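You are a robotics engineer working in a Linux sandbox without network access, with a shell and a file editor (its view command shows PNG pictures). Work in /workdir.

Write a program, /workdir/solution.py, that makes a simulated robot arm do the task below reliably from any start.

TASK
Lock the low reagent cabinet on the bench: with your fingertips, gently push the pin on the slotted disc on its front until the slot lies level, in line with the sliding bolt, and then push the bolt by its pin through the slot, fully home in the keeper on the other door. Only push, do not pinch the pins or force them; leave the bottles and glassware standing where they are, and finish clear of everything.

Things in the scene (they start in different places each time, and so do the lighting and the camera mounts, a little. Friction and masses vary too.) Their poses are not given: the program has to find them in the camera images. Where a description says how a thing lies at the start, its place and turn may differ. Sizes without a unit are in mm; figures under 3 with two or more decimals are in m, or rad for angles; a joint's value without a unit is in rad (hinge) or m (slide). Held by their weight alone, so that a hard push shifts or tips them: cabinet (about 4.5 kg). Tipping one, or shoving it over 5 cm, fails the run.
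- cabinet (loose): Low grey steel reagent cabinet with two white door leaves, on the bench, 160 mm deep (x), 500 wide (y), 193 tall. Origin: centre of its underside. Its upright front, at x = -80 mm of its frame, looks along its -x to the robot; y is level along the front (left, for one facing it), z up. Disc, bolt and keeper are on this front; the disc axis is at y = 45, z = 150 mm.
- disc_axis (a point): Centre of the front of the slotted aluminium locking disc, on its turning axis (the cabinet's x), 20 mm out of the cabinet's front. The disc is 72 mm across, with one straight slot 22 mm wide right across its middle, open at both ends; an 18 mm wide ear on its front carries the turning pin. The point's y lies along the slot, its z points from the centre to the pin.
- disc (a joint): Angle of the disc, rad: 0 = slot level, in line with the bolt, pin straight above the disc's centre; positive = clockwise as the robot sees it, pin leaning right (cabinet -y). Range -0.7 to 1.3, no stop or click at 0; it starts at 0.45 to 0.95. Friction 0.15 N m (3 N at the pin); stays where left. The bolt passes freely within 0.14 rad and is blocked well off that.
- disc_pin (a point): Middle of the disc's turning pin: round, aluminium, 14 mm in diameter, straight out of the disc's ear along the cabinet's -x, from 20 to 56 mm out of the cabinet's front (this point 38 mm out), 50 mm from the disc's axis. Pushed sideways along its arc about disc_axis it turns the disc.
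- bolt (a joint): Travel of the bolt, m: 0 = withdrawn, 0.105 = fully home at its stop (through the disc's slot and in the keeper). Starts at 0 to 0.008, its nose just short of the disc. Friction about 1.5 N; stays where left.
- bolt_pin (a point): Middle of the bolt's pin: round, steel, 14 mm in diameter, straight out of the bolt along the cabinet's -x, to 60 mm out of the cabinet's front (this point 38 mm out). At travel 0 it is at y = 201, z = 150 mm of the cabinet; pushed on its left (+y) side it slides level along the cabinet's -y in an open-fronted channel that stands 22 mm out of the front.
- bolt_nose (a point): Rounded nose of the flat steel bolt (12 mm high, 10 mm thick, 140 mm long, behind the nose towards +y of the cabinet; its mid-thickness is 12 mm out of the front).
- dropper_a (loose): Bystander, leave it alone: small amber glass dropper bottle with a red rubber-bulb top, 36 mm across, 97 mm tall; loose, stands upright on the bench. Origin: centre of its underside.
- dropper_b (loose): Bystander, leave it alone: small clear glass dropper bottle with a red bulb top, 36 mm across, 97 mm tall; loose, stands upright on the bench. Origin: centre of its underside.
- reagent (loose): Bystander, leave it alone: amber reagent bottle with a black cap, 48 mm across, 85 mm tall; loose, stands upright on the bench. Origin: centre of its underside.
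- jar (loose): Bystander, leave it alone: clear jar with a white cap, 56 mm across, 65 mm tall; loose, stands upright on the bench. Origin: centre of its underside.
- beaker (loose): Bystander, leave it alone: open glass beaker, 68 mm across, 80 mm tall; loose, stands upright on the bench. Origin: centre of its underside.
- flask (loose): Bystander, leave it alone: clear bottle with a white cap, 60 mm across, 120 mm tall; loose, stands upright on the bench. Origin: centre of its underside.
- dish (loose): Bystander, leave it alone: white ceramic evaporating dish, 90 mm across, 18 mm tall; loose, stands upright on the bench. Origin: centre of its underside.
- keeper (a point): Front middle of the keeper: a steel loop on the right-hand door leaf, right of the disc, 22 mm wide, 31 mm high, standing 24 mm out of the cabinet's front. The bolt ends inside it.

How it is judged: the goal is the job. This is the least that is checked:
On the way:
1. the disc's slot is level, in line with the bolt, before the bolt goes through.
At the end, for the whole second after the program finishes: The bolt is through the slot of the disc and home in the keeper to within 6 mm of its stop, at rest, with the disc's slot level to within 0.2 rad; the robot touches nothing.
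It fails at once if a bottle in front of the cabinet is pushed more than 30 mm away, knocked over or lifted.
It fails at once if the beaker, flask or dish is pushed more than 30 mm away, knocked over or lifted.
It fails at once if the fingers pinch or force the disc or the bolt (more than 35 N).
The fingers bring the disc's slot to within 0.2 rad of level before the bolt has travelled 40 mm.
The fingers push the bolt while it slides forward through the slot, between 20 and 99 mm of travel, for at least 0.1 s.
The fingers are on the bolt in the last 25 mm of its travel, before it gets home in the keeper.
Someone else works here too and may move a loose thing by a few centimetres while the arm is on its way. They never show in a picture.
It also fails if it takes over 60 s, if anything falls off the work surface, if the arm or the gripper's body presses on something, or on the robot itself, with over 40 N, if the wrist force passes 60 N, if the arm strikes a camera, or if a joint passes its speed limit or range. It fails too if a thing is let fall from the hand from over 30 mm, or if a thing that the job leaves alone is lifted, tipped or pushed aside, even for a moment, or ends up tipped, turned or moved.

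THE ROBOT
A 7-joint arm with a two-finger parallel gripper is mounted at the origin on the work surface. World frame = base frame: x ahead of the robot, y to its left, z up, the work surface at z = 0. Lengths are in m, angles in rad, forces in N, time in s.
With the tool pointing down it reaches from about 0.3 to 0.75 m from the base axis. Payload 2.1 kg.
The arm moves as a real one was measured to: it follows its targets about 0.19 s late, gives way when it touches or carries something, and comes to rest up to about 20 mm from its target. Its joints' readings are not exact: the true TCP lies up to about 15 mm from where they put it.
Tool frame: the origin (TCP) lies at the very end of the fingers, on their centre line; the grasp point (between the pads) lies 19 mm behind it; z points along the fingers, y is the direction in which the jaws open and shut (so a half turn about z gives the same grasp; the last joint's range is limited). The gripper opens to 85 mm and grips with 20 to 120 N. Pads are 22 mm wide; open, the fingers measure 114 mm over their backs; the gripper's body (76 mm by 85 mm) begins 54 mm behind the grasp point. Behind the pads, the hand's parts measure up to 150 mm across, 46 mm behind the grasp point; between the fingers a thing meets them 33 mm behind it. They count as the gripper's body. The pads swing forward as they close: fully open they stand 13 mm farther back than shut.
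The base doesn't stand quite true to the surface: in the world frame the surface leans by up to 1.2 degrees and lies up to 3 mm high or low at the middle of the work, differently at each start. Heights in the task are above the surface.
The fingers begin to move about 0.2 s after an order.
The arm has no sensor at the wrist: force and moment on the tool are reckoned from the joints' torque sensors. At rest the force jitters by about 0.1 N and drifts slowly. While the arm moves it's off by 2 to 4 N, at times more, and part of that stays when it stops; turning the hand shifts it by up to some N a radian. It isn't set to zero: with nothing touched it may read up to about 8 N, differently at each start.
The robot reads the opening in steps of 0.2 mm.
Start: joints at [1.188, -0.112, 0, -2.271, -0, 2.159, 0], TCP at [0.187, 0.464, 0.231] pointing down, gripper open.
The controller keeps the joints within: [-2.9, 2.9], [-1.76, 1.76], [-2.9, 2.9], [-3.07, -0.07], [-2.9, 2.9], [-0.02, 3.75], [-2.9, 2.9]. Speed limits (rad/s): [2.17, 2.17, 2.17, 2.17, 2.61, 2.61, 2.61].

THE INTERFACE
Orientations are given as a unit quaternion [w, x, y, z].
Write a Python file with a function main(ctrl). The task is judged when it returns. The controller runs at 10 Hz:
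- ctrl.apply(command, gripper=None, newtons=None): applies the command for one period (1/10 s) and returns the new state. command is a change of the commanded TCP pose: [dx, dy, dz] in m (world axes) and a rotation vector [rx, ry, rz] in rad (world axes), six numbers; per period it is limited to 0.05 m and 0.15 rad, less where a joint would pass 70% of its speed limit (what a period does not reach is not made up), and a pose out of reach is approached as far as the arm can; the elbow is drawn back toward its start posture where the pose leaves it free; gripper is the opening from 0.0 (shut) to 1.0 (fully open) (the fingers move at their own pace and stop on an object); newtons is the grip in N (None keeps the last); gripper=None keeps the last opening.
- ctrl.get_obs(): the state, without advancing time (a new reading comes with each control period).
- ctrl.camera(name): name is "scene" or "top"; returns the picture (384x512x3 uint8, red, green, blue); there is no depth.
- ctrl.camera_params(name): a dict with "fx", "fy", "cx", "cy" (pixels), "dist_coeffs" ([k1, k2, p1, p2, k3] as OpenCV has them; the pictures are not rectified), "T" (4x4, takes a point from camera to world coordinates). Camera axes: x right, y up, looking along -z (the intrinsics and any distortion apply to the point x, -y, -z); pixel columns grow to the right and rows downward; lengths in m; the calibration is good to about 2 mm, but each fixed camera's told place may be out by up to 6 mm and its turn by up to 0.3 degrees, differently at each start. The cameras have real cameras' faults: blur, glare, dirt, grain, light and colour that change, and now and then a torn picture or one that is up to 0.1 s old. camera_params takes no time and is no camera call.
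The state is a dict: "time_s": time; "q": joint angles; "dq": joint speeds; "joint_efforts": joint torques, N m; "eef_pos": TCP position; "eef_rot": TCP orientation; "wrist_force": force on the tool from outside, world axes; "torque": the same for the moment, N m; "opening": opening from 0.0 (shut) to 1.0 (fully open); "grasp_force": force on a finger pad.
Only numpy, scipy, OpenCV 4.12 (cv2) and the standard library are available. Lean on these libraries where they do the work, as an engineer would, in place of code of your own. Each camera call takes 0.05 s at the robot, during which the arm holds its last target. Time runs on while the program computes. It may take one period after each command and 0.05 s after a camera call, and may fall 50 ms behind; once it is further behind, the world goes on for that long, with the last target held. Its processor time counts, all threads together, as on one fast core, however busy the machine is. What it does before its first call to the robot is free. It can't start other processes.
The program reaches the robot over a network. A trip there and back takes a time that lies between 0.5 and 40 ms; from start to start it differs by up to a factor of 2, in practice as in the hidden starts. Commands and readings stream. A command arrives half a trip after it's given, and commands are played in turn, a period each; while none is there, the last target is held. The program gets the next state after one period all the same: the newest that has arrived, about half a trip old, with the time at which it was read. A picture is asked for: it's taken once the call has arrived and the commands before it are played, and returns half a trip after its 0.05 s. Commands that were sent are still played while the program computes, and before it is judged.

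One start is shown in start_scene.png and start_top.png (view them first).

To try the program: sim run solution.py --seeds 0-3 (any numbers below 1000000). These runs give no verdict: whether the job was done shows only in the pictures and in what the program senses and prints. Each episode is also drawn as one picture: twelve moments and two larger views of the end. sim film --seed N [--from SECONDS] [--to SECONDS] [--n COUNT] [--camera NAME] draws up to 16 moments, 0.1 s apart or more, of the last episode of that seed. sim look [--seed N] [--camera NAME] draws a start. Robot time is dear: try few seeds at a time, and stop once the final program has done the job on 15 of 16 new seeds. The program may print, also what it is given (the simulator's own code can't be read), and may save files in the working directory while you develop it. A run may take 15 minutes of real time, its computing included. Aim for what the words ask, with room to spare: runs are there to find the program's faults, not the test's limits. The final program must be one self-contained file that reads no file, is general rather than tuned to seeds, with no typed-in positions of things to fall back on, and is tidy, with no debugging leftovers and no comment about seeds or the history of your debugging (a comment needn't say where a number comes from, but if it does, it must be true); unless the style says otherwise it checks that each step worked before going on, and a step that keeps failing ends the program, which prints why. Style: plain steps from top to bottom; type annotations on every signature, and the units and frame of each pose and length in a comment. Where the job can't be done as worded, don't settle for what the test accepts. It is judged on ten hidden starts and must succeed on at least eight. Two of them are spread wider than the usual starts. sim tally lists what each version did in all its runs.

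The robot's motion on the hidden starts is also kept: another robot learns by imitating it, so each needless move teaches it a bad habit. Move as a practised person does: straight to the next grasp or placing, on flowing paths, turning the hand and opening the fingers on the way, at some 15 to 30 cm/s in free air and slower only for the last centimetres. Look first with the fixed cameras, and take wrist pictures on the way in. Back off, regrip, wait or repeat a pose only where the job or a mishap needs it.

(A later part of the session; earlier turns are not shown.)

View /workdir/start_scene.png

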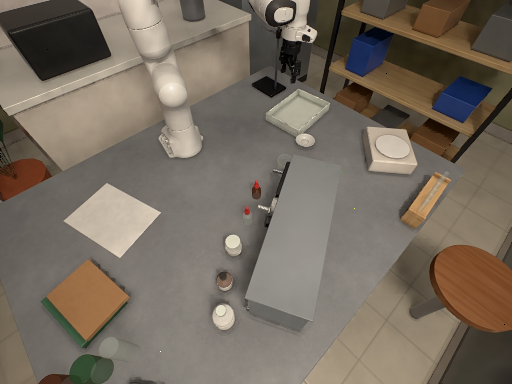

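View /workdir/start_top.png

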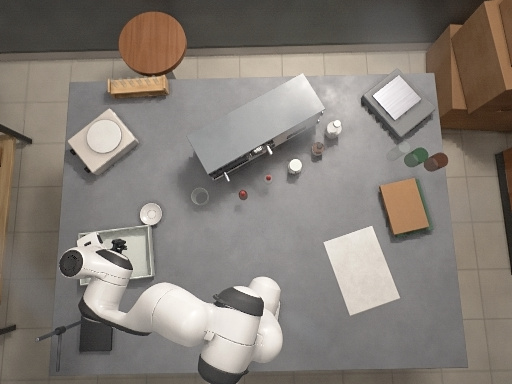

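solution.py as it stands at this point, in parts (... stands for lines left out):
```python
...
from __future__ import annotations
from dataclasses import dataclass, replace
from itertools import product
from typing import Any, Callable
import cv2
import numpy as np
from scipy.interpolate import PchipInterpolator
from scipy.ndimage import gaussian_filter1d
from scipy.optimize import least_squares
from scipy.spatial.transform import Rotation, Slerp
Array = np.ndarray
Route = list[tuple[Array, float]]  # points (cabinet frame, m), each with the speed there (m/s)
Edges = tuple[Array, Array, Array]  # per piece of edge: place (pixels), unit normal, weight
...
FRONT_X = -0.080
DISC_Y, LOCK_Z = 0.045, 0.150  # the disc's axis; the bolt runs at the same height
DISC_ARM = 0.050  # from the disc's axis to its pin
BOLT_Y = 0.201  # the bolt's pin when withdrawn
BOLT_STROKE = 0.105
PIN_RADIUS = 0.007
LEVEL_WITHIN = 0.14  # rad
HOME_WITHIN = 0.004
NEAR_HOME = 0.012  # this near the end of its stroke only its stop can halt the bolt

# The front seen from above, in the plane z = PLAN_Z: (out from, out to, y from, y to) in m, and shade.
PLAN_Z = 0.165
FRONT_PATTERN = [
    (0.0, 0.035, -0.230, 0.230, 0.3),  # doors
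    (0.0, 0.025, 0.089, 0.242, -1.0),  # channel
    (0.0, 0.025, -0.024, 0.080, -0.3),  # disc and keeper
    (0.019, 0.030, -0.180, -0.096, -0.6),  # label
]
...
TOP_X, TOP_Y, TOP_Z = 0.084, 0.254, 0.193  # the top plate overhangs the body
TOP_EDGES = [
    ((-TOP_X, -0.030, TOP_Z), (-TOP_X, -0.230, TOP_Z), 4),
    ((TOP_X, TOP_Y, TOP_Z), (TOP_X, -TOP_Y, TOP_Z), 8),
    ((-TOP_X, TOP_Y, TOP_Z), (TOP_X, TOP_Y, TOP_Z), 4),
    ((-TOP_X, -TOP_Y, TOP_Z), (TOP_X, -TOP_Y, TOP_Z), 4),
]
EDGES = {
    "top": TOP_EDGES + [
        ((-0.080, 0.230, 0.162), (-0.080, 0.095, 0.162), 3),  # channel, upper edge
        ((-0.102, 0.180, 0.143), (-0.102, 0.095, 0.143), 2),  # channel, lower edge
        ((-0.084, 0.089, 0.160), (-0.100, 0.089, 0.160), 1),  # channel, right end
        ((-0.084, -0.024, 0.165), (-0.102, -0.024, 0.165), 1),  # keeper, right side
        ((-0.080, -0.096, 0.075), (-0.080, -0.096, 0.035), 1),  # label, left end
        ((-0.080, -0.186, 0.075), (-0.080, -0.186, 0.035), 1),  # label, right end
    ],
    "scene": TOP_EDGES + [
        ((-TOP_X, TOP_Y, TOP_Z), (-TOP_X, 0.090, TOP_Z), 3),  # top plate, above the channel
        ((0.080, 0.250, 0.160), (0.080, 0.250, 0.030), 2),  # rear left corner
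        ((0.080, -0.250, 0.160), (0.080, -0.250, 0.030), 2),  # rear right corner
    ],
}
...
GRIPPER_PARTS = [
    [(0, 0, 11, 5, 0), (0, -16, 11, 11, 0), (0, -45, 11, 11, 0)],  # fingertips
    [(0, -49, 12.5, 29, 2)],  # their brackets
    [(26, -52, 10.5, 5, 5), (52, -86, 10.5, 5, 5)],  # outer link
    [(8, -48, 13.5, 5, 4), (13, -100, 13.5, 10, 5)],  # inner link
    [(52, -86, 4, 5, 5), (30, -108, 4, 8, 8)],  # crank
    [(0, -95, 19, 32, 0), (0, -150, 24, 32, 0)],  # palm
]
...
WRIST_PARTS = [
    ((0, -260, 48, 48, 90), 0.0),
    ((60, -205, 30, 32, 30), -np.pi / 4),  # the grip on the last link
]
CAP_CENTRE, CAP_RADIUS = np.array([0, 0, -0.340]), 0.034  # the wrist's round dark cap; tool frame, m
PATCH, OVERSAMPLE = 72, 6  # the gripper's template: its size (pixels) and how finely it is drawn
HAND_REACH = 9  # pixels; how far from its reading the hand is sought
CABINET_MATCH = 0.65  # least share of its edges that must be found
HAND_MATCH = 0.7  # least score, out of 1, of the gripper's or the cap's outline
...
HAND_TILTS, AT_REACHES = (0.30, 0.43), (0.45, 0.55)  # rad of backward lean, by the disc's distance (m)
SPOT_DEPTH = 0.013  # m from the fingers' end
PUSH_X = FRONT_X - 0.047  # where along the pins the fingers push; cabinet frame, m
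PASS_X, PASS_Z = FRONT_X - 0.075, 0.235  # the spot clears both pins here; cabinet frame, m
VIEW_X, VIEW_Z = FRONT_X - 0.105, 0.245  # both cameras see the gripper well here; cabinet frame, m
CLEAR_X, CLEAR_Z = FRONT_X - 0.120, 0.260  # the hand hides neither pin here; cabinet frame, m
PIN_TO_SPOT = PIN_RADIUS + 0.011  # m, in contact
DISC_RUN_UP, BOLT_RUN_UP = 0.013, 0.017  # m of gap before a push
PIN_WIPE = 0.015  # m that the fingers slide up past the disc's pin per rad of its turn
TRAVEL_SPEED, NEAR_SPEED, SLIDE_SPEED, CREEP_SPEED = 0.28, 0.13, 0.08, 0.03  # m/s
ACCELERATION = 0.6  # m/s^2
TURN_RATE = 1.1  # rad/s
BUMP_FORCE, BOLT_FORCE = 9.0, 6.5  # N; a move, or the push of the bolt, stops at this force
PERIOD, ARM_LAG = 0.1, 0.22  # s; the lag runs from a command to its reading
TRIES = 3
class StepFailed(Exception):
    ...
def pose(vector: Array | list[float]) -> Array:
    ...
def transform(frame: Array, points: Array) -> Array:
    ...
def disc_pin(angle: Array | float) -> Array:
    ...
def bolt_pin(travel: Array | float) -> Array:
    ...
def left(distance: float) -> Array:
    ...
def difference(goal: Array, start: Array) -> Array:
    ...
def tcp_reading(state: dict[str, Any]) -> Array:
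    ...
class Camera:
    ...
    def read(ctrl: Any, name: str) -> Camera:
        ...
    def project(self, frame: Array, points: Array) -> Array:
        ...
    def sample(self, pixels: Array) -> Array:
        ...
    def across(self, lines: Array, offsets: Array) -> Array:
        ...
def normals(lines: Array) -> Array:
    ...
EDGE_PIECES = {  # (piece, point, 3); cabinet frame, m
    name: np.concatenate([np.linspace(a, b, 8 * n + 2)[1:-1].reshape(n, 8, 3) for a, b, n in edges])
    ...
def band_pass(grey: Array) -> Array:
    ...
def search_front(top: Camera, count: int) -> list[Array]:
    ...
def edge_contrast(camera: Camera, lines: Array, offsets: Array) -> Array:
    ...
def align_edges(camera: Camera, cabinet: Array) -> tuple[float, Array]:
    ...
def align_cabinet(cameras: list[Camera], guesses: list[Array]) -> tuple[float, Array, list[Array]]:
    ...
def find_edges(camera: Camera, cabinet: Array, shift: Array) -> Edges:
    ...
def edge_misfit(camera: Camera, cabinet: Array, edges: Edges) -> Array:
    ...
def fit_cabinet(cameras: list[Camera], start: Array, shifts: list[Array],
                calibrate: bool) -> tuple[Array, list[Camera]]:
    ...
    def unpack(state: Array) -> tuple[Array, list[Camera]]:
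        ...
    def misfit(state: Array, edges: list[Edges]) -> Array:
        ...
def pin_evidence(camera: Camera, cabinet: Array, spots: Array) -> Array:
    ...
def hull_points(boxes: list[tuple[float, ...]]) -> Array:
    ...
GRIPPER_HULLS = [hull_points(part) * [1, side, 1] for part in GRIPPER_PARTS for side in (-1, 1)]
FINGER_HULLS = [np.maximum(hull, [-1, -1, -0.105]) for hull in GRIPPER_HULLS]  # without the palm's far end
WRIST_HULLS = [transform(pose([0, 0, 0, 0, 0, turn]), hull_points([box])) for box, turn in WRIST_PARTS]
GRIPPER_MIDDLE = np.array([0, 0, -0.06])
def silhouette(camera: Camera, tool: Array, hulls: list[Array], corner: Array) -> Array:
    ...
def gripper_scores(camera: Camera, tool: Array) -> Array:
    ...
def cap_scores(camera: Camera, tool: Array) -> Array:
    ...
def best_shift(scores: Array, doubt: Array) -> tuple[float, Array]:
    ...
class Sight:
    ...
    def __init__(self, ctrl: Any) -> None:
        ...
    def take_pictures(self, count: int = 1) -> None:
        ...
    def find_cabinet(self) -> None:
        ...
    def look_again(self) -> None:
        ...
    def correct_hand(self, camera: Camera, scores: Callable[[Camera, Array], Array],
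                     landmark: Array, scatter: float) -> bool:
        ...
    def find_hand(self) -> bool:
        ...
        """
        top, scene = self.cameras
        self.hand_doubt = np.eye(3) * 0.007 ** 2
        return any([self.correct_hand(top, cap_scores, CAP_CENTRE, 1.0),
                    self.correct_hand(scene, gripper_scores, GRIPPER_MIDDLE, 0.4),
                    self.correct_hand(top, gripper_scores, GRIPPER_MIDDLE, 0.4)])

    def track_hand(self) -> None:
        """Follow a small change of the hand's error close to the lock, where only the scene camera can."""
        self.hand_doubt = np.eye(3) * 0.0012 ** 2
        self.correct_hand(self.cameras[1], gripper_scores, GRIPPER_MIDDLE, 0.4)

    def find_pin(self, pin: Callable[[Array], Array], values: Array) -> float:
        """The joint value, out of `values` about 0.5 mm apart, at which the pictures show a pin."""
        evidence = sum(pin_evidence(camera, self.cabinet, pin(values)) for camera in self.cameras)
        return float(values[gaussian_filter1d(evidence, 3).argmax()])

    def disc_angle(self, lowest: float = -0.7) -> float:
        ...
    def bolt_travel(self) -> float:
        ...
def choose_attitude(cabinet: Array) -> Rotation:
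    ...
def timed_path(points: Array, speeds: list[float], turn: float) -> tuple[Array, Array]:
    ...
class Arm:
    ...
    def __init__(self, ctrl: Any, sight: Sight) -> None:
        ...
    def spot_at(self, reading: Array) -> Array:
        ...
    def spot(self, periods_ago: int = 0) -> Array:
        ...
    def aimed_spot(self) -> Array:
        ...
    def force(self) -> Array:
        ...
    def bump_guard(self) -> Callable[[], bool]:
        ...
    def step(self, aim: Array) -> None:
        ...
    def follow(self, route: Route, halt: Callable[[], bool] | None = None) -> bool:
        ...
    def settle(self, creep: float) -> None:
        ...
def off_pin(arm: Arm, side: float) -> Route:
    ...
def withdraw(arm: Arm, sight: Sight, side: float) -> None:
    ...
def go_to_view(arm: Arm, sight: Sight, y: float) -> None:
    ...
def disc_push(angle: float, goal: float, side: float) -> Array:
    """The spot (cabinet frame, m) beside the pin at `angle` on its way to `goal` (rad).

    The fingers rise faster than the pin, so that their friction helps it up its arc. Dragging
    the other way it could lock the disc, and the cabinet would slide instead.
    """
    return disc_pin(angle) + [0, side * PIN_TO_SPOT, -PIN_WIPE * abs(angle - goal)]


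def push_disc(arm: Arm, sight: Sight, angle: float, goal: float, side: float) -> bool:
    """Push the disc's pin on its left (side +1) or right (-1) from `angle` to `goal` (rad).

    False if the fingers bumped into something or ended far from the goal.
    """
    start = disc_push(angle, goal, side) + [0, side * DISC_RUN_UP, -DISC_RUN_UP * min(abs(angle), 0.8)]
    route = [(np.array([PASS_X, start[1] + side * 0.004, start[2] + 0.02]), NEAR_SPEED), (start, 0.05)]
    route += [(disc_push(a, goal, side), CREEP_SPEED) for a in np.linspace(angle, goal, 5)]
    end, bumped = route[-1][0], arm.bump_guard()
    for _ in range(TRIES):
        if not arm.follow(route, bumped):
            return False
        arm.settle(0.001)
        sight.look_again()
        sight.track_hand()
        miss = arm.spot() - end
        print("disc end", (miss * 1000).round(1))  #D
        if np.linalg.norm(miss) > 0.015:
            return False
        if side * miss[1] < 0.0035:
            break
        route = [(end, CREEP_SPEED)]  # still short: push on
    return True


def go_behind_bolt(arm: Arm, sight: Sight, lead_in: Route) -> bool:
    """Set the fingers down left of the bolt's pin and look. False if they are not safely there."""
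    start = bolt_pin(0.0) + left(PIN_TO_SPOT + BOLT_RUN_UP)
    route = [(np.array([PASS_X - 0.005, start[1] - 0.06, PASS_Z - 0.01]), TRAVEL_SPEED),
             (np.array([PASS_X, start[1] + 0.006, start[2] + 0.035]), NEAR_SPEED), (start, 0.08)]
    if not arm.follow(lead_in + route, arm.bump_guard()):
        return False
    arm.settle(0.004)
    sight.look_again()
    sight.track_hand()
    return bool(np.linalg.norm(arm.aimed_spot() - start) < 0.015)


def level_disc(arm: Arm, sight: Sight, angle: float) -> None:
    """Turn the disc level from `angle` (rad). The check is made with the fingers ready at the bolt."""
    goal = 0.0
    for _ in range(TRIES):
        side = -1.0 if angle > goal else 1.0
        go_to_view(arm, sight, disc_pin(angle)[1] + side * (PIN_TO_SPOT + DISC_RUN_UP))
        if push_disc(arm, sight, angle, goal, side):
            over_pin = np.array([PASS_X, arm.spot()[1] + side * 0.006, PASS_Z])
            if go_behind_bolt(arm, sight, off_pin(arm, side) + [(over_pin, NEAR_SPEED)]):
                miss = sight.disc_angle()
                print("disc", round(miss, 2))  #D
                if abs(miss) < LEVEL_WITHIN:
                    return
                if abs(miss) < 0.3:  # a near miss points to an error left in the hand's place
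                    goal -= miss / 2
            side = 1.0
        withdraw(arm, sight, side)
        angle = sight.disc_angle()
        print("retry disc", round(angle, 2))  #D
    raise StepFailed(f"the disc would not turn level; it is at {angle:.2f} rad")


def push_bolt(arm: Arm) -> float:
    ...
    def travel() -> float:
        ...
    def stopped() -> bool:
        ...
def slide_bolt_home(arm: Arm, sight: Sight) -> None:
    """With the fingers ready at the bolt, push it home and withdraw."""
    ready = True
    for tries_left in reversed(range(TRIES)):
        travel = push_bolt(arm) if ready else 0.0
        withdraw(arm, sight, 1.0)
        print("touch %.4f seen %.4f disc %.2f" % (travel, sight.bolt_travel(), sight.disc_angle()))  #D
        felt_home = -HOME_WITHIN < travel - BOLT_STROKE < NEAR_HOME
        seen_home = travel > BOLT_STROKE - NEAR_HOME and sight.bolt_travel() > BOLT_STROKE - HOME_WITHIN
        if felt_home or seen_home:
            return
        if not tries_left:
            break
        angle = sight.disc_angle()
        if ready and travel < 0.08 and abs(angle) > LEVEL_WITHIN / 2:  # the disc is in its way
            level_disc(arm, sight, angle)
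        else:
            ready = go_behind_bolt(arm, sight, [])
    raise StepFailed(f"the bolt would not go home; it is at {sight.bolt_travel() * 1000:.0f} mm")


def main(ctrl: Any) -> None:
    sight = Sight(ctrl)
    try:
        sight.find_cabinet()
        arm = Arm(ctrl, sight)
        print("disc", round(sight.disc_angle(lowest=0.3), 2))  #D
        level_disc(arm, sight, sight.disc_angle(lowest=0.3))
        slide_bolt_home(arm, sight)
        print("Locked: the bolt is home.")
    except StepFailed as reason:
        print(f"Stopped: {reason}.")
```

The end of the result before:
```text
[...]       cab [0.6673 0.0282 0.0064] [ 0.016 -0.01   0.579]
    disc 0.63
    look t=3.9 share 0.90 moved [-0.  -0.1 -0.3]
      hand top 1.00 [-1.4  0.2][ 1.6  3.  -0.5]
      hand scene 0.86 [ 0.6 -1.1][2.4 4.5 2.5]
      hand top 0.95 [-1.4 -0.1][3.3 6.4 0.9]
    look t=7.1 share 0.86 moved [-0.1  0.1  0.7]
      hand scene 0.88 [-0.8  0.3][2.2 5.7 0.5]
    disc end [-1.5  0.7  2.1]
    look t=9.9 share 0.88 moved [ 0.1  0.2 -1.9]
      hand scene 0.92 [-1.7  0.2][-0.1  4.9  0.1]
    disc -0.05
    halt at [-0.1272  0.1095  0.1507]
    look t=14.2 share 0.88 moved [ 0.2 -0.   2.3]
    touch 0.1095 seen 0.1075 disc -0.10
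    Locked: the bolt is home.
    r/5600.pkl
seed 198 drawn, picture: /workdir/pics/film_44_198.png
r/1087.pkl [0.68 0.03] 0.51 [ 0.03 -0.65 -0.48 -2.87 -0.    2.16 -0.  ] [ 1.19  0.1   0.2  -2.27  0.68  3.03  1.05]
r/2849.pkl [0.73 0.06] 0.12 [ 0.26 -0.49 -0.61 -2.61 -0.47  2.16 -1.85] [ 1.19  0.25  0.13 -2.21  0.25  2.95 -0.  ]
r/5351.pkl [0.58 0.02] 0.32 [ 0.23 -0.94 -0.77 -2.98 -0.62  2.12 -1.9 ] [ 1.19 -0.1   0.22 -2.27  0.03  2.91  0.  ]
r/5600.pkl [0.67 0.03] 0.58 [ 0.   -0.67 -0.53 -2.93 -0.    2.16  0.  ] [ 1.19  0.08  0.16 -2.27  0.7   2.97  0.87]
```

```bash
cd /workdir; cp solution.py v3.py; python3 - <<'E'
s=open('solution.py').read()
def rep(a,b):
    global s
    assert a in s,a
    s=s.replace(a,b)
s=''.join(l for l in s.splitlines(True) if not l.rstrip().endswith('#D'))
a=s.index("    def track_hand(");b=s.index("    def find_pin(")
s=s[:a]+s[b:]
rep("        sight.track_hand()\n","");rep("    sight.track_hand()\n","")
rep("HOME_WITHIN = 0.004","HOME_WITHIN = 0.005")
rep("    goal = 0.0\n    for _ in range(TRIES):\n        side = -1.0 if angle > goal else 1.0\n","    goal = 0.0\n    for _ in range(TRIES):\n        side = -1.0 if angle > goal else 1.0\n")
rep("    return disc_pin(angle) + [0, side * PIN_TO_SPOT,","    return disc_pin(angle) + [0, side * (PIN_TO_SPOT + RUN_ON),")
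rep("PIN_WIPE = ","RUN_ON = 0.001  # m that the arm runs on at the end of the disc's push\nPIN_WIPE = ")
rep("side * miss[1] < 0.0035","side * miss[1] < 0.0025")
rep("                if abs(miss) < LEVEL_WITHIN:\n","                print(f\"Disc seen at {miss:.2f} rad.\")\n                if abs(miss) < LEVEL_WITHIN:\n")
rep('''        felt_home =''','''        seen = sight.bolt_travel()
        print(f"Bolt felt to stop at {travel * 1000:.0f} mm, seen at {seen * 1000:.0f} mm.")
        felt_home =''')
rep("and sight.bolt_travel() >","and seen >")
rep('''raise StepFailed(f"the bolt would not go home; it is at {sight.bolt_travel() * 1000:.0f} mm")''','''raise StepFailed("the bolt would not go home")''')
rep('print("Locked: the bolt is home.")','print("Locked.")')
open('solution.py','w').write(s)
E
cat solution.py; awk 'length>115' solution.py
```

```text
"""Lock the reagent cabinet: turn the slotted disc level, then slide the bolt home.

Both pins are pushed with the flat side of the shut fingertips. The two fixed cameras find the
cabinet and then the gripper beside it, which takes out the errors of cameras and joints alike.

Frames (lengths in m, angles in rad, poses as 4x4 matrices):
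  world    the robot's base
  cabinet  origin under its centre, x into its front, y to the left, z up
  tool     origin at the fingertips, z along the fingers, y along the jaws' travel
"""
from __future__ import annotations

from dataclasses import dataclass, replace
from itertools import product
from typing import Any, Callable

import cv2
import numpy as np
from scipy.interpolate import PchipInterpolator
from scipy.ndimage import gaussian_filter1d
from scipy.optimize import least_squares
from scipy.spatial.transform import Rotation, Slerp

Array = np.ndarray
Route = list[tuple[Array, float]]  # points (cabinet frame, m), each with the speed there (m/s)
Edges = tuple[Array, Array, Array]  # per piece of edge: place (pixels), unit normal, weight

# The lock; cabinet frame, m and rad.
FRONT_X = -0.080
DISC_Y, LOCK_Z = 0.045, 0.150  # the disc's axis; the bolt runs at the same height
DISC_ARM = 0.050  # from the disc's axis to its pin
BOLT_Y = 0.201  # the bolt's pin when withdrawn
BOLT_STROKE = 0.105
PIN_RADIUS = 0.007
LEVEL_WITHIN = 0.14  # rad
HOME_WITHIN = 0.005
NEAR_HOME = 0.012  # this near the end of its stroke only its stop can halt the bolt

# The front seen from above, in the plane z = PLAN_Z: (out from, out to, y from, y to) in m, and shade.
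PLAN_Z = 0.165
FRONT_PATTERN = [
    (0.0, 0.035, -0.230, 0.230, 0.3),  # doors
    (0.0, 0.025, 0.089, 0.242, -1.0),  # channel
    (0.0, 0.025, -0.024, 0.080, -0.3),  # disc and keeper
    (0.019, 0.030, -0.180, -0.096, -0.6),  # label
]

# Straight edges that each camera sees: (from, to, number of pieces); cabinet frame, m.
TOP_X, TOP_Y, TOP_Z = 0.084, 0.254, 0.193  # the top plate overhangs the body
TOP_EDGES = [
    ((-TOP_X, -0.030, TOP_Z), (-TOP_X, -0.230, TOP_Z), 4),
    ((TOP_X, TOP_Y, TOP_Z), (TOP_X, -TOP_Y, TOP_Z), 8),
    ((-TOP_X, TOP_Y, TOP_Z), (TOP_X, TOP_Y, TOP_Z), 4),
    ((-TOP_X, -TOP_Y, TOP_Z), (TOP_X, -TOP_Y, TOP_Z), 4),
]
EDGES = {
    "top": TOP_EDGES + [
        ((-0.080, 0.230, 0.162), (-0.080, 0.095, 0.162), 3),  # channel, upper edge
        ((-0.102, 0.180, 0.143), (-0.102, 0.095, 0.143), 2),  # channel, lower edge
        ((-0.084, 0.089, 0.160), (-0.100, 0.089, 0.160), 1),  # channel, right end
        ((-0.084, -0.024, 0.165), (-0.102, -0.024, 0.165), 1),  # keeper, right side
        ((-0.080, -0.096, 0.075), (-0.080, -0.096, 0.035), 1),  # label, left end
        ((-0.080, -0.186, 0.075), (-0.080, -0.186, 0.035), 1),  # label, right end
    ],
    "scene": TOP_EDGES + [
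        ((-TOP_X, TOP_Y, TOP_Z), (-TOP_X, 0.090, TOP_Z), 3),  # top plate, above the channel
        ((0.080, 0.250, 0.160), (0.080, 0.250, 0.030), 2),  # rear left corner
        ((0.080, -0.250, 0.160), (0.080, -0.250, 0.030), 2),  # rear right corner
    ],
}

# Outline of the shut gripper. Each part is the hull of some boxes and has a mirror image in y.
# A box is (centre y, centre z, half size x, half size y, half size z); tool frame, mm.
GRIPPER_PARTS = [
    [(0, 0, 11, 5, 0), (0, -16, 11, 11, 0), (0, -45, 11, 11, 0)],  # fingertips
    [(0, -49, 12.5, 29, 2)],  # their brackets
    [(26, -52, 10.5, 5, 5), (52, -86, 10.5, 5, 5)],  # outer link
    [(8, -48, 13.5, 5, 4), (13, -100, 13.5, 10, 5)],  # inner link
    [(52, -86, 4, 5, 5), (30, -108, 4, 8, 8)],  # crank
    [(0, -95, 19, 32, 0), (0, -150, 24, 32, 0)],  # palm
]

# The wrist, which hides most of the gripper from above: (box, its turn about the tool's z in rad).
WRIST_PARTS = [
    ((0, -260, 48, 48, 90), 0.0),
    ((60, -205, 30, 32, 30), -np.pi / 4),  # the grip on the last link
]
CAP_CENTRE, CAP_RADIUS = np.array([0, 0, -0.340]), 0.034  # the wrist's round dark cap; tool frame, m

PATCH, OVERSAMPLE = 72, 6  # the gripper's template: its size (pixels) and how finely it is drawn
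HAND_REACH = 9  # pixels; how far from its reading the hand is sought
CABINET_MATCH = 0.65  # least share of its edges that must be found
HAND_MATCH = 0.7  # least score, out of 1, of the gripper's or the cap's outline

# Motion. The "spot" is the place on the fingers' centre line that passes the pins.
HAND_TILTS, AT_REACHES = (0.30, 0.43), (0.45, 0.55)  # rad of backward lean, by the disc's distance (m)
SPOT_DEPTH = 0.013  # m from the fingers' end
PUSH_X = FRONT_X - 0.047  # where along the pins the fingers push; cabinet frame, m
PASS_X, PASS_Z = FRONT_X - 0.075, 0.235  # the spot clears both pins here; cabinet frame, m
VIEW_X, VIEW_Z = FRONT_X - 0.105, 0.245  # both cameras see the gripper well here; cabinet frame, m
CLEAR_X, CLEAR_Z = FRONT_X - 0.120, 0.260  # the hand hides neither pin here; cabinet frame, m
PIN_TO_SPOT = PIN_RADIUS + 0.011  # m, in contact
DISC_RUN_UP, BOLT_RUN_UP = 0.013, 0.017  # m of gap before a push
RUN_ON = 0.001  # m that the arm runs on at the end of the disc's push
PIN_WIPE = 0.015  # m that the fingers slide up past the disc's pin per rad of its turn
TRAVEL_SPEED, NEAR_SPEED, SLIDE_SPEED, CREEP_SPEED = 0.28, 0.13, 0.08, 0.03  # m/s
ACCELERATION = 0.6  # m/s^2
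TURN_RATE = 1.1  # rad/s
BUMP_FORCE, BOLT_FORCE = 9.0, 6.5  # N; a move, or the push of the bolt, stops at this force
PERIOD, ARM_LAG = 0.1, 0.22  # s; the lag runs from a command to its reading
TRIES = 3


class StepFailed(Exception):
    """A step did not work; the message says why."""


# ---------------------------------------------------------------- geometry

def pose(vector: Array | list[float]) -> Array:
    """Pose from six numbers: a position (m) and a rotation vector (rad)."""
    matrix = np.eye(4)
    matrix[:3, :3] = cv2.Rodrigues(np.asarray(vector[3:], float))[0]
    matrix[:3, 3] = vector[:3]
    return matrix


def transform(frame: Array, points: Array) -> Array:
    """Points (..., 3) of a frame, in the frame in which its pose is given; m."""
    return np.asarray(points) @ frame[:3, :3].T + frame[:3, 3]


def disc_pin(angle: Array | float) -> Array:
    """The pushing spot on the disc pin's axis at a disc angle (rad); cabinet frame, m."""
    return np.stack(np.broadcast_arrays(
        PUSH_X, DISC_Y - DISC_ARM * np.sin(angle), LOCK_Z + DISC_ARM * np.cos(angle)), axis=-1)


def bolt_pin(travel: Array | float) -> Array:
    """The pushing spot on the bolt pin's axis at a bolt travel (m); cabinet frame, m."""
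    return np.stack(np.broadcast_arrays(PUSH_X, BOLT_Y - travel, LOCK_Z), axis=-1)


def left(distance: float) -> Array:
    """A shift (m) to the left along the front; cabinet frame."""
    return np.array([0.0, distance, 0.0])


def difference(goal: Array, start: Array) -> Array:
    """Shift (m) and rotation vector (rad) from one pose to another; world axes."""
    return np.r_[goal[:3, 3] - start[:3, 3], cv2.Rodrigues(goal[:3, :3] @ start[:3, :3].T)[0].ravel()]


def tcp_reading(state: dict[str, Any]) -> Array:
    """The TCP's pose in the world by the joints' readings."""
    turn = Rotation.from_quat(state["eef_rot"], scalar_first=True)
    return pose(np.r_[state["eef_pos"], turn.as_rotvec()])


# ---------------------------------------------------------------- cameras

@dataclass
class Camera:
    """A fixed camera with its latest picture."""
    name: str
    matrix: Array  # intrinsics, pixels
    distortion: Array
    place: Array  # its pose in the world, with OpenCV's axes (y down, looking along z)
    picture: Array | None = None
    tcp: Array | None = None  # the TCP's pose in the world as read with the picture

    @staticmethod
    def read(ctrl: Any, name: str) -> Camera:
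        told = ctrl.camera_params(name)
        matrix = np.array([[told["fx"], 0, told["cx"]], [0, told["fy"], told["cy"]], [0, 0, 1]])
        return Camera(name, matrix, np.array(told["dist_coeffs"]), told["T"] @ np.diag([1, -1, -1, 1]))

    def project(self, frame: Array, points: Array) -> Array:
        """Pixels of points (..., 3; m) of a frame whose pose in the world is `frame`."""
        seen = transform(np.linalg.inv(self.place) @ frame, points)
        zero = np.zeros(3)
        pixels, _ = cv2.projectPoints(seen.reshape(-1, 3), zero, zero, self.matrix, self.distortion)
        return pixels.reshape(*seen.shape[:-1], 2)

    def sample(self, pixels: Array) -> Array:
        """Colours (..., 3) of the picture at sub-pixel places (..., 2)."""
        grid = pixels.reshape(-1, pixels.shape[-2], 2).astype(np.float32)
        colours = cv2.remap(self.picture, grid, None, cv2.INTER_LINEAR, borderMode=cv2.BORDER_REPLICATE)
        return colours.reshape(*pixels.shape[:-1], 3)

    def across(self, lines: Array, offsets: Array) -> Array:
        """Mean colours (line, offset, 3) along image lines (line, point, 2) shifted sideways; pixels."""
        return self.sample(lines[:, :, None] + normals(lines)[:, None, None] * offsets[:, None]).mean(axis=1)


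def normals(lines: Array) -> Array:
    """Unit normals of image lines (line, point, 2)."""
    normal = (lines[:, -1] - lines[:, 0])[:, ::-1] * [1, -1]
    return normal / np.linalg.norm(normal, axis=1, keepdims=True)


# ---------------------------------------------------------------- finding the cabinet

EDGE_PIECES = {  # (piece, point, 3); cabinet frame, m
    name: np.concatenate([np.linspace(a, b, 8 * n + 2)[1:-1].reshape(n, 8, 3) for a, b, n in edges])
    for name, edges in EDGES.items()
}


def band_pass(grey: Array) -> Array:
    """A grey picture without its grain and its slow shading."""
    return cv2.GaussianBlur(grey, (0, 0), 0.8) - cv2.GaussianBlur(grey, (0, 0), 5)


def search_front(top: Camera, count: int) -> list[Array]:
    """The `count` likeliest rough poses of the cabinet in the world, from the pattern of its front."""
    cell = 0.004  # m
    x, y = np.meshgrid(np.arange(0.3, 0.8, cell), np.arange(-0.6, 0.6, cell), indexing="ij")
    plan = top.sample(top.project(np.eye(4), np.dstack([x, y, np.full_like(x, PLAN_Z)])))
    plan = np.tanh(band_pass(np.log(plan.mean(axis=2) + 10)) / 0.2)  # caps the contrast of clutter
    plan = cv2.copyMakeBorder(plan, 55, 55, 65, 65, cv2.BORDER_CONSTANT)
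    u, v = np.mgrid[-55:56, -65:66] * cell
    yaws = np.radians(np.arange(-54, 55, 3))
    scores = []
    for yaw in yaws:
        out, along = -np.cos(yaw) * u - np.sin(yaw) * v, np.cos(yaw) * v - np.sin(yaw) * u
        pattern = np.zeros(u.shape, np.float32)
        for near, far, start, end, shade in FRONT_PATTERN:
            pattern[(near < out) & (out < far) & (start < along) & (along < end)] = shade
        scores.append(cv2.matchTemplate(plan, band_pass(pattern), cv2.TM_CCORR))
    score, yaw = np.max(scores, axis=0), yaws[np.argmax(scores, axis=0)]
    peaks = np.flatnonzero(score == cv2.dilate(score, np.ones((9, 15))))
    return [pose([x.flat[i], y.flat[i], 0, 0, 0, yaw.flat[i]]) @ pose([-FRONT_X, 0, 0, 0, 0, 0])
            for i in peaks[np.argsort(-score.flat[peaks])[:count]]]


def edge_contrast(camera: Camera, lines: Array, offsets: Array) -> Array:
    """Colour step (line, offset) across image lines shifted sideways by `offsets` (pixels)."""
    return np.linalg.norm(camera.across(lines, offsets + 0.75) - camera.across(lines, offsets - 0.75), axis=-1)


def align_edges(camera: Camera, cabinet: Array) -> tuple[float, Array]:
    """Share of the cabinet's edges found at the best image shift, and that shift (pixels)."""
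    lines = camera.project(cabinet, EDGE_PIECES[camera.name])
    offsets = np.arange(-13.5, 13.6, 0.5)
    contrast = edge_contrast(camera, lines, offsets)
    votes = np.tanh(contrast / (4 * np.median(contrast) + 2))
    shifts = np.mgrid[-9:9.1:0.5, -9:9.1:0.5].reshape(2, -1).T
    share = np.mean([np.interp(shifts @ n, offsets, vote) for n, vote in zip(normals(lines), votes)], axis=0)
    best = np.argmax(share - 0.003 * np.linalg.norm(shifts, axis=1))
    return share[best], shifts[best]


def align_cabinet(cameras: list[Camera], guesses: list[Array]) -> tuple[float, Array, list[Array]]:
    """The best of rough cabinet poses (world), each tried at several yaws.

    Returns the share of edges found, the pose and each image's shift (pixels).
    """
    pivot = pose([FRONT_X, 0.1, 0, 0, 0, 0])  # amid the dark parts, which the search places best
    options = []
    for guess, yaw in product(guesses, np.arange(-0.06, 0.061, 0.01)):
        cabinet = guess @ pivot @ pose([0, 0, 0, 0, 0, yaw]) @ np.linalg.inv(pivot)
        shares, shifts = zip(*(align_edges(camera, cabinet) for camera in cameras))
        options.append((np.mean(shares), cabinet, list(shifts)))
    return max(options, key=lambda option: option[0])


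def find_edges(camera: Camera, cabinet: Array, shift: Array) -> Edges:
    """The picture's edges next to the cabinet's, after an image shift (pixels)."""
    lines = camera.project(cabinet, EDGE_PIECES[camera.name]) + shift
    offsets = np.arange(-2, 2.01, 0.125)
    contrast = edge_contrast(camera, lines, offsets)
    peak = np.clip(contrast - 0.7 * contrast.max(axis=1, keepdims=True), 1e-6, None)
    offset = peak @ offsets / peak.sum(axis=1)
    weight = np.minimum(contrast.max(axis=1) / 15, 1) * (np.abs(offset) < 1.7)
    return lines.mean(axis=1) + normals(lines) * offset[:, None], normals(lines), weight


def edge_misfit(camera: Camera, cabinet: Array, edges: Edges) -> Array:
    """Distances from the cabinet's edges to the found ones, in units of their 0.3 pixel scatter."""
    found, normal, weight = edges
    middle = camera.project(cabinet, EDGE_PIECES[camera.name].mean(axis=1))
    return ((middle - found) * normal).sum(axis=1) * weight / 0.3


def fit_cabinet(cameras: list[Camera], start: Array, shifts: list[Array],
                calibrate: bool) -> tuple[Array, list[Camera]]:
    """The cabinet's pose (world) and the cameras, fitted to the edges near `start` plus image shifts.

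    The cabinet only slides and turns on the bench unless `calibrate` is set. Then its height and
    lean and both cameras' places are fitted too, each within its expected error.
    """
    spread = np.array([1, 1, 0.003, 0.01, 0.01, 1] + 2 * (3 * [0.003] + 3 * [0.0025]))  # m and rad
    free = np.eye(18) if calibrate else np.eye(18)[[0, 1, 5]]

    def unpack(state: Array) -> tuple[Array, list[Camera]]:
        slide, *errors = (state @ free).reshape(3, 6)
        return start @ pose(slide), [replace(c, place=c.place @ pose(e)) for c, e in zip(cameras, errors)]

    def misfit(state: Array, edges: list[Edges]) -> Array:
        cabinet, corrected = unpack(state)
        distances = [edge_misfit(camera, cabinet, found) for camera, found in zip(corrected, edges)]
        return np.concatenate(distances + [state @ free / spread])

    state = np.zeros(len(free))
    for round_shifts in (shifts, np.zeros((2, 2))):
        cabinet, corrected = unpack(state)
        edges = [find_edges(camera, cabinet, shift) for camera, shift in zip(corrected, round_shifts)]
< truncated lines 309-425 >
...      slides = [np.linalg.inv(self.cabinet) @ found for found in search_front(self.cameras[0], 5)]
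                guesses = [self.cabinet @ pose([*s[:2, 3], 0, 0, 0, np.arctan2(s[1, 0], s[0, 0])])
                           for s in slides if np.linalg.norm(s[:2, 3]) < 0.15]
                share, start, shifts = align_cabinet(self.cameras, [self.cabinet] + guesses)
            if share > 0.75 * self.first_share:
                self.cabinet, _ = fit_cabinet(self.cameras, start, shifts, calibrate=False)
                return
        raise StepFailed("the cabinet was lost from the pictures")

    def correct_hand(self, camera: Camera, scores: Callable[[Camera, Array], Array],
                     landmark: Array, scatter: float) -> bool:
        """A Kalman update of the hand's error, from the match of a landmark (tool frame, m).

        `scatter` is the error to expect of that match (pixels). False if the landmark isn't seen.
        """
        tool = pose(np.r_[self.hand_error, 0, 0, 0]) @ camera.tcp
        nudged = transform(tool, landmark) + np.vstack([np.zeros(3), np.eye(3) * 0.001])
        pixels = camera.project(np.eye(4), nudged)
        jacobian = (pixels[1:] - pixels[0]).T / 0.001
        doubt = jacobian @ self.hand_doubt @ jacobian.T + np.eye(2) * scatter ** 2
        score, shift = best_shift(scores(camera, tool), doubt + np.eye(2) * 0.5 ** 2)
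        if score < HAND_MATCH:
            return False
        gain = self.hand_doubt @ jacobian.T @ np.linalg.inv(doubt)
        self.hand_error = self.hand_error + gain @ shift
        self.hand_doubt = self.hand_doubt - gain @ jacobian @ self.hand_doubt
        return True

    def find_hand(self) -> bool:
        """Measure the hand's error while it is well before the front. False if no picture shows it.

        From above the wrist's cap is easily seen, but far from the fingers; the gripper tells
        more, but the wrist, gloss or shadow may hide it.
        """
        top, scene = self.cameras
        self.hand_doubt = np.eye(3) * 0.007 ** 2
        return any([self.correct_hand(top, cap_scores, CAP_CENTRE, 1.0),
                    self.correct_hand(scene, gripper_scores, GRIPPER_MIDDLE, 0.4),
                    self.correct_hand(top, gripper_scores, GRIPPER_MIDDLE, 0.4)])

    def find_pin(self, pin: Callable[[Array], Array], values: Array) -> float:
        """The joint value, out of `values` about 0.5 mm apart, at which the pictures show a pin."""
        evidence = sum(pin_evidence(camera, self.cabinet, pin(values)) for camera in self.cameras)
        return float(values[gaussian_filter1d(evidence, 3).argmax()])

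    def disc_angle(self, lowest: float = -0.7) -> float:
        """The disc's angle in the latest pictures, sought from `lowest` to the end of its range; rad."""
        return self.find_pin(disc_pin, np.arange(lowest, 1.3, 0.01))

    def bolt_travel(self) -> float:
        """The bolt's travel in the latest pictures; m."""
        return self.find_pin(bolt_pin, np.arange(-0.005, BOLT_STROKE + 0.005, 0.0005))


# ---------------------------------------------------------------- moving

def choose_attitude(cabinet: Array) -> Rotation:
    """The hand's attitude in the cabinet frame for the whole job, given the cabinet's pose (world).

    The jaws' travel lies across the front. The hand leans back, clear of the cabinet's top and in
    view from above, but less near the base, where the elbow would fold up. It is given a half turn
    where the last joint would otherwise run out of range.
    """
    x, y, _ = transform(cabinet, disc_pin(0.0))
    tilt = np.interp(np.hypot(x, y), AT_REACHES, HAND_TILTS)
    skew = np.arctan2(cabinet[1, 0], cabinet[0, 0]) - np.arctan2(y, x)  # from facing the base, rad
    return Rotation.from_euler("YZX", [-tilt, -np.pi / 2 if skew > 0.35 else np.pi / 2, np.pi])


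def timed_path(points: Array, speeds: list[float], turn: float) -> tuple[Array, Array]:
    """A smooth path from rest to rest through points (m) at speeds (m/s), with time for a turn (rad).

    Returns the place and the share of the way gone for each period.
    """
    knots = np.r_[0, np.cumsum(np.linalg.norm(np.diff(points, axis=0), axis=1) + 1e-6)]
    speeds = np.minimum(speeds, TURN_RATE * knots[-1] / (turn + 1e-9))
    marks = np.linspace(0, knots[-1], 300)
    middles = (marks[1:] + marks[:-1]) / 2
    ramp = np.sqrt(2 * ACCELERATION * np.minimum(middles, knots[-1] - middles))
    times = np.r_[0, np.cumsum(np.diff(marks) / np.minimum(np.interp(middles, knots, speeds), ramp))]
    gone = np.interp(np.linspace(0, times[-1], int(times[-1] / PERIOD) + 2)[1:], times, marks)
    return PchipInterpolator(knots, points)(gone), gone / knots[-1]


class Arm:
    """Leads the spot on the fingers along paths of the cabinet frame."""

    def __init__(self, ctrl: Any, sight: Sight) -> None:
        self.ctrl, self.sight = ctrl, sight
        self.attitude = choose_attitude(sight.cabinet)  # of the hand; cabinet frame
        self.spot_to_tcp = self.attitude.apply([0, 0, SPOT_DEPTH])  # cabinet frame, m
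        self.states = 3 * [ctrl.get_obs()]  # the latest readings, newest last
        self.aim = tcp_reading(self.states[-1])  # the TCP pose that the joints should read; world
        self.sent = self.aim  # the commanded TCP pose; world
        self.trim = np.zeros(6)  # added to the aim against sag and friction; world axes, m and rad
        self.past_aims = [(self.states[-1]["time_s"] - 1, self.aim)]  # with their times, s

    def spot_at(self, reading: Array) -> Array:
        """The spot (cabinet frame, m) when the joints put the TCP at `reading` (world, m)."""
        return transform(np.linalg.inv(self.sight.cabinet), reading + self.sight.hand_error) - self.spot_to_tcp

    def spot(self, periods_ago: int = 0) -> Array:
        """Where the spot is, or lately was; cabinet frame, m."""
        return self.spot_at(self.states[-1 - periods_ago]["eef_pos"])

    def aimed_spot(self) -> Array:
        """Where the spot is headed; cabinet frame, m."""
        return self.spot_at(self.aim[:3, 3])

    def force(self) -> Array:
        """Force on the tool, not zeroed; cabinet axes, N."""
        return self.states[-1]["wrist_force"] @ self.sight.cabinet[:3, :3]

    def bump_guard(self) -> Callable[[], bool]:
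        """A test of whether the force has since changed by more than any push here needs."""
        rest = self.force()
        return lambda: bool(np.linalg.norm(self.force() - rest) > BUMP_FORCE)

    def step(self, aim: Array) -> None:
        """One period toward a TCP pose (world), trimming out what the arm falls short beyond its lag."""
        goal = pose(np.r_[0, 0, 0, self.trim[3:]]) @ aim
        goal[:3, 3] = aim[:3, 3] + self.trim[:3]
        state = self.ctrl.apply(difference(goal, self.sent), gripper=0.0, newtons=20)
        self.aim, self.sent = aim, goal
        self.states = self.states[1:] + [state]
        self.past_aims = self.past_aims[-4:] + [(state["time_s"], aim)]
        times = [time for time, _ in self.past_aims]
        errors = np.array([difference(past, tcp_reading(state)) for _, past in self.past_aims])
        self.trim += 0.2 * np.array([np.interp(times[-1] - ARM_LAG, times, e) for e in errors.T])

    def follow(self, route: Route, halt: Callable[[], bool] | None = None) -> bool:
        """Lead the spot along a route, turning the hand to its attitude. False if `halt` ended it."""
        points = np.array([self.aimed_spot()] + [point for point, _ in route])
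        cabinet = self.sight.cabinet
        attitudes = Rotation.from_matrix([self.aim[:3, :3], cabinet[:3, :3] @ self.attitude.as_matrix()])
        speeds = [route[0][1]] + [speed for _, speed in route]
        path, progress = timed_path(points, speeds, (attitudes[1] * attitudes[0].inv()).magnitude())
        for point, turn in zip(path, Slerp([0, 1], attitudes)(progress).as_rotvec()):
            self.step(pose(np.r_[transform(cabinet, point + self.spot_to_tcp) - self.sight.hand_error, turn]))
            if halt and halt():
                return False
        return True

    def settle(self, creep: float) -> None:
        """Let the lagging arm catch up, until it moves less than `creep` (m) in a period."""
        for _ in range(8):
            self.step(self.aim)
            if np.linalg.norm(self.spot() - self.spot(1)) < creep:
                break


# ---------------------------------------------------------------- the job

def off_pin(arm: Arm, side: float) -> Route:
    """The first bit of a route that takes the fingers off a pin's left (side +1) or right (-1)."""
    return [(arm.spot() + [-0.008, side * 0.013, 0.008], NEAR_SPEED)]


def withdraw(arm: Arm, sight: Sight, side: float) -> None:
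    """Take the fingers off a pin's left (side +1) or right (-1), clear of everything, and look."""
    arm.follow(off_pin(arm, side) + [(np.array([CLEAR_X, arm.spot()[1] + side * 0.03, CLEAR_Z]), TRAVEL_SPEED)])
    arm.settle(0.005)
    sight.look_again()


def go_to_view(arm: Arm, sight: Sight, y: float) -> None:
    """Bring the hand before the front at `y` (cabinet frame, m) and find cabinet and hand there."""
    view = np.array([VIEW_X, y, VIEW_Z])
    for _ in range(TRIES + 1):
        distance = np.linalg.norm(view - arm.aimed_spot())
        if distance > 0.015:  # again only if the cabinet was moved meanwhile
            arch = (arm.aimed_spot() + view) / 2 + [0, 0, 0.06 * distance]
            arm.follow([(arch, TRAVEL_SPEED), (view, TRAVEL_SPEED)])
            arm.settle(0.003)
        sight.look_again()
        if np.linalg.norm(view - arm.aimed_spot()) <= 0.015 and sight.find_hand():
            return
    raise StepFailed("the hand was not found before the cabinet")


def disc_push(angle: float, goal: float, side: float) -> Array:
    """The spot (cabinet frame, m) beside the pin at `angle` on its way to `goal` (rad).

    The fingers rise faster than the pin, so that their friction helps it up its arc. Dragging
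    the other way it could lock the disc, and the cabinet would slide instead.
    """
    return disc_pin(angle) + [0, side * (PIN_TO_SPOT + RUN_ON), -PIN_WIPE * abs(angle - goal)]


def push_disc(arm: Arm, sight: Sight, angle: float, goal: float, side: float) -> bool:
    """Push the disc's pin on its left (side +1) or right (-1) from `angle` to `goal` (rad).

    False if the fingers bumped into something or ended far from the goal.
    """
    start = disc_push(angle, goal, side) + [0, side * DISC_RUN_UP, -DISC_RUN_UP * min(abs(angle), 0.8)]
    route = [(np.array([PASS_X, start[1] + side * 0.004, start[2] + 0.02]), NEAR_SPEED), (start, 0.05)]
    route += [(disc_push(a, goal, side), CREEP_SPEED) for a in np.linspace(angle, goal, 5)]
    end, bumped = route[-1][0], arm.bump_guard()
    for _ in range(TRIES):
        if not arm.follow(route, bumped):
            return False
        arm.settle(0.001)
        sight.look_again()
        miss = arm.spot() - end
        if np.linalg.norm(miss) > 0.015:
            return False
        if side * miss[1] < 0.0025:
            break
        route = [(end, CREEP_SPEED)]  # still short: push on
    return True


def go_behind_bolt(arm: Arm, sight: Sight, lead_in: Route) -> bool:
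    """Set the fingers down left of the bolt's pin and look. False if they are not safely there."""
    start = bolt_pin(0.0) + left(PIN_TO_SPOT + BOLT_RUN_UP)
    route = [(np.array([PASS_X - 0.005, start[1] - 0.06, PASS_Z - 0.01]), TRAVEL_SPEED),
             (np.array([PASS_X, start[1] + 0.006, start[2] + 0.035]), NEAR_SPEED), (start, 0.08)]
    if not arm.follow(lead_in + route, arm.bump_guard()):
        return False
    arm.settle(0.004)
    sight.look_again()
    return bool(np.linalg.norm(arm.aimed_spot() - start) < 0.015)


def level_disc(arm: Arm, sight: Sight, angle: float) -> None:
    """Turn the disc level from `angle` (rad). The check is made with the fingers ready at the bolt."""
    goal = 0.0
    for _ in range(TRIES):
        side = -1.0 if angle > goal else 1.0
        go_to_view(arm, sight, disc_pin(angle)[1] + side * (PIN_TO_SPOT + DISC_RUN_UP))
        if push_disc(arm, sight, angle, goal, side):
            over_pin = np.array([PASS_X, arm.spot()[1] + side * 0.006, PASS_Z])
            if go_behind_bolt(arm, sight, off_pin(arm, side) + [(over_pin, NEAR_SPEED)]):
                miss = sight.disc_angle()
                print(f"Disc seen at {miss:.2f} rad.")
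                if abs(miss) < LEVEL_WITHIN:
                    return
                if abs(miss) < 0.3:  # a near miss points to an error left in the hand's place
                    goal -= miss / 2
            side = 1.0
        withdraw(arm, sight, side)
        angle = sight.disc_angle()
    raise StepFailed(f"the disc would not turn level; it is at {angle:.2f} rad")


def push_bolt(arm: Arm) -> float:
    """Push the bolt until it stops. Returns the travel (m) at which it was felt to, or infinity."""
    rest = arm.force()

    def travel() -> float:
        return BOLT_Y + PIN_TO_SPOT - arm.spot()[1]

    def stopped() -> bool:
        resistance = (arm.force() - rest)[1]
        stalled = (arm.spot(2) - arm.spot())[1] < 0.003
        expected = travel() > BOLT_STROKE - NEAR_HOME
        return bool(resistance > BOLT_FORCE or (stalled and (expected or resistance > 0.7 * BOLT_FORCE)))

    stages = [(0.006, 0.05), (0.03, SLIDE_SPEED), (0.085, SLIDE_SPEED),  # travel in m, speed in m/s
              (BOLT_STROKE - 0.003, CREEP_SPEED), (BOLT_STROKE + 0.02, CREEP_SPEED)]
    route = [(bolt_pin(stage) + left(PIN_TO_SPOT), speed) for stage, speed in stages]
    return np.inf if arm.follow(route, stopped) else travel()


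def slide_bolt_home(arm: Arm, sight: Sight) -> None:
    """With the fingers ready at the bolt, push it home and withdraw."""
    ready = True
    for tries_left in reversed(range(TRIES)):
        travel = push_bolt(arm) if ready else 0.0
        withdraw(arm, sight, 1.0)
        seen = sight.bolt_travel()
        print(f"Bolt felt to stop at {travel * 1000:.0f} mm, seen at {seen * 1000:.0f} mm.")
        felt_home = -HOME_WITHIN < travel - BOLT_STROKE < NEAR_HOME
        seen_home = travel > BOLT_STROKE - NEAR_HOME and seen > BOLT_STROKE - HOME_WITHIN
        if felt_home or seen_home:
            return
        if not tries_left:
            break
        angle = sight.disc_angle()
        if ready and travel < 0.08 and abs(angle) > LEVEL_WITHIN / 2:  # the disc is in its way
            level_disc(arm, sight, angle)
        else:
            ready = go_behind_bolt(arm, sight, [])
    raise StepFailed("the bolt would not go home")


def main(ctrl: Any) -> None:
    sight = Sight(ctrl)
    try:
        sight.find_cabinet()
        arm = Arm(ctrl, sight)
        level_disc(arm, sight, sight.disc_angle(lowest=0.3))
        slide_bolt_home(arm, sight)
        print("Locked.")
    except StepFailed as reason:
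        print(f"Stopped: {reason}.")
```

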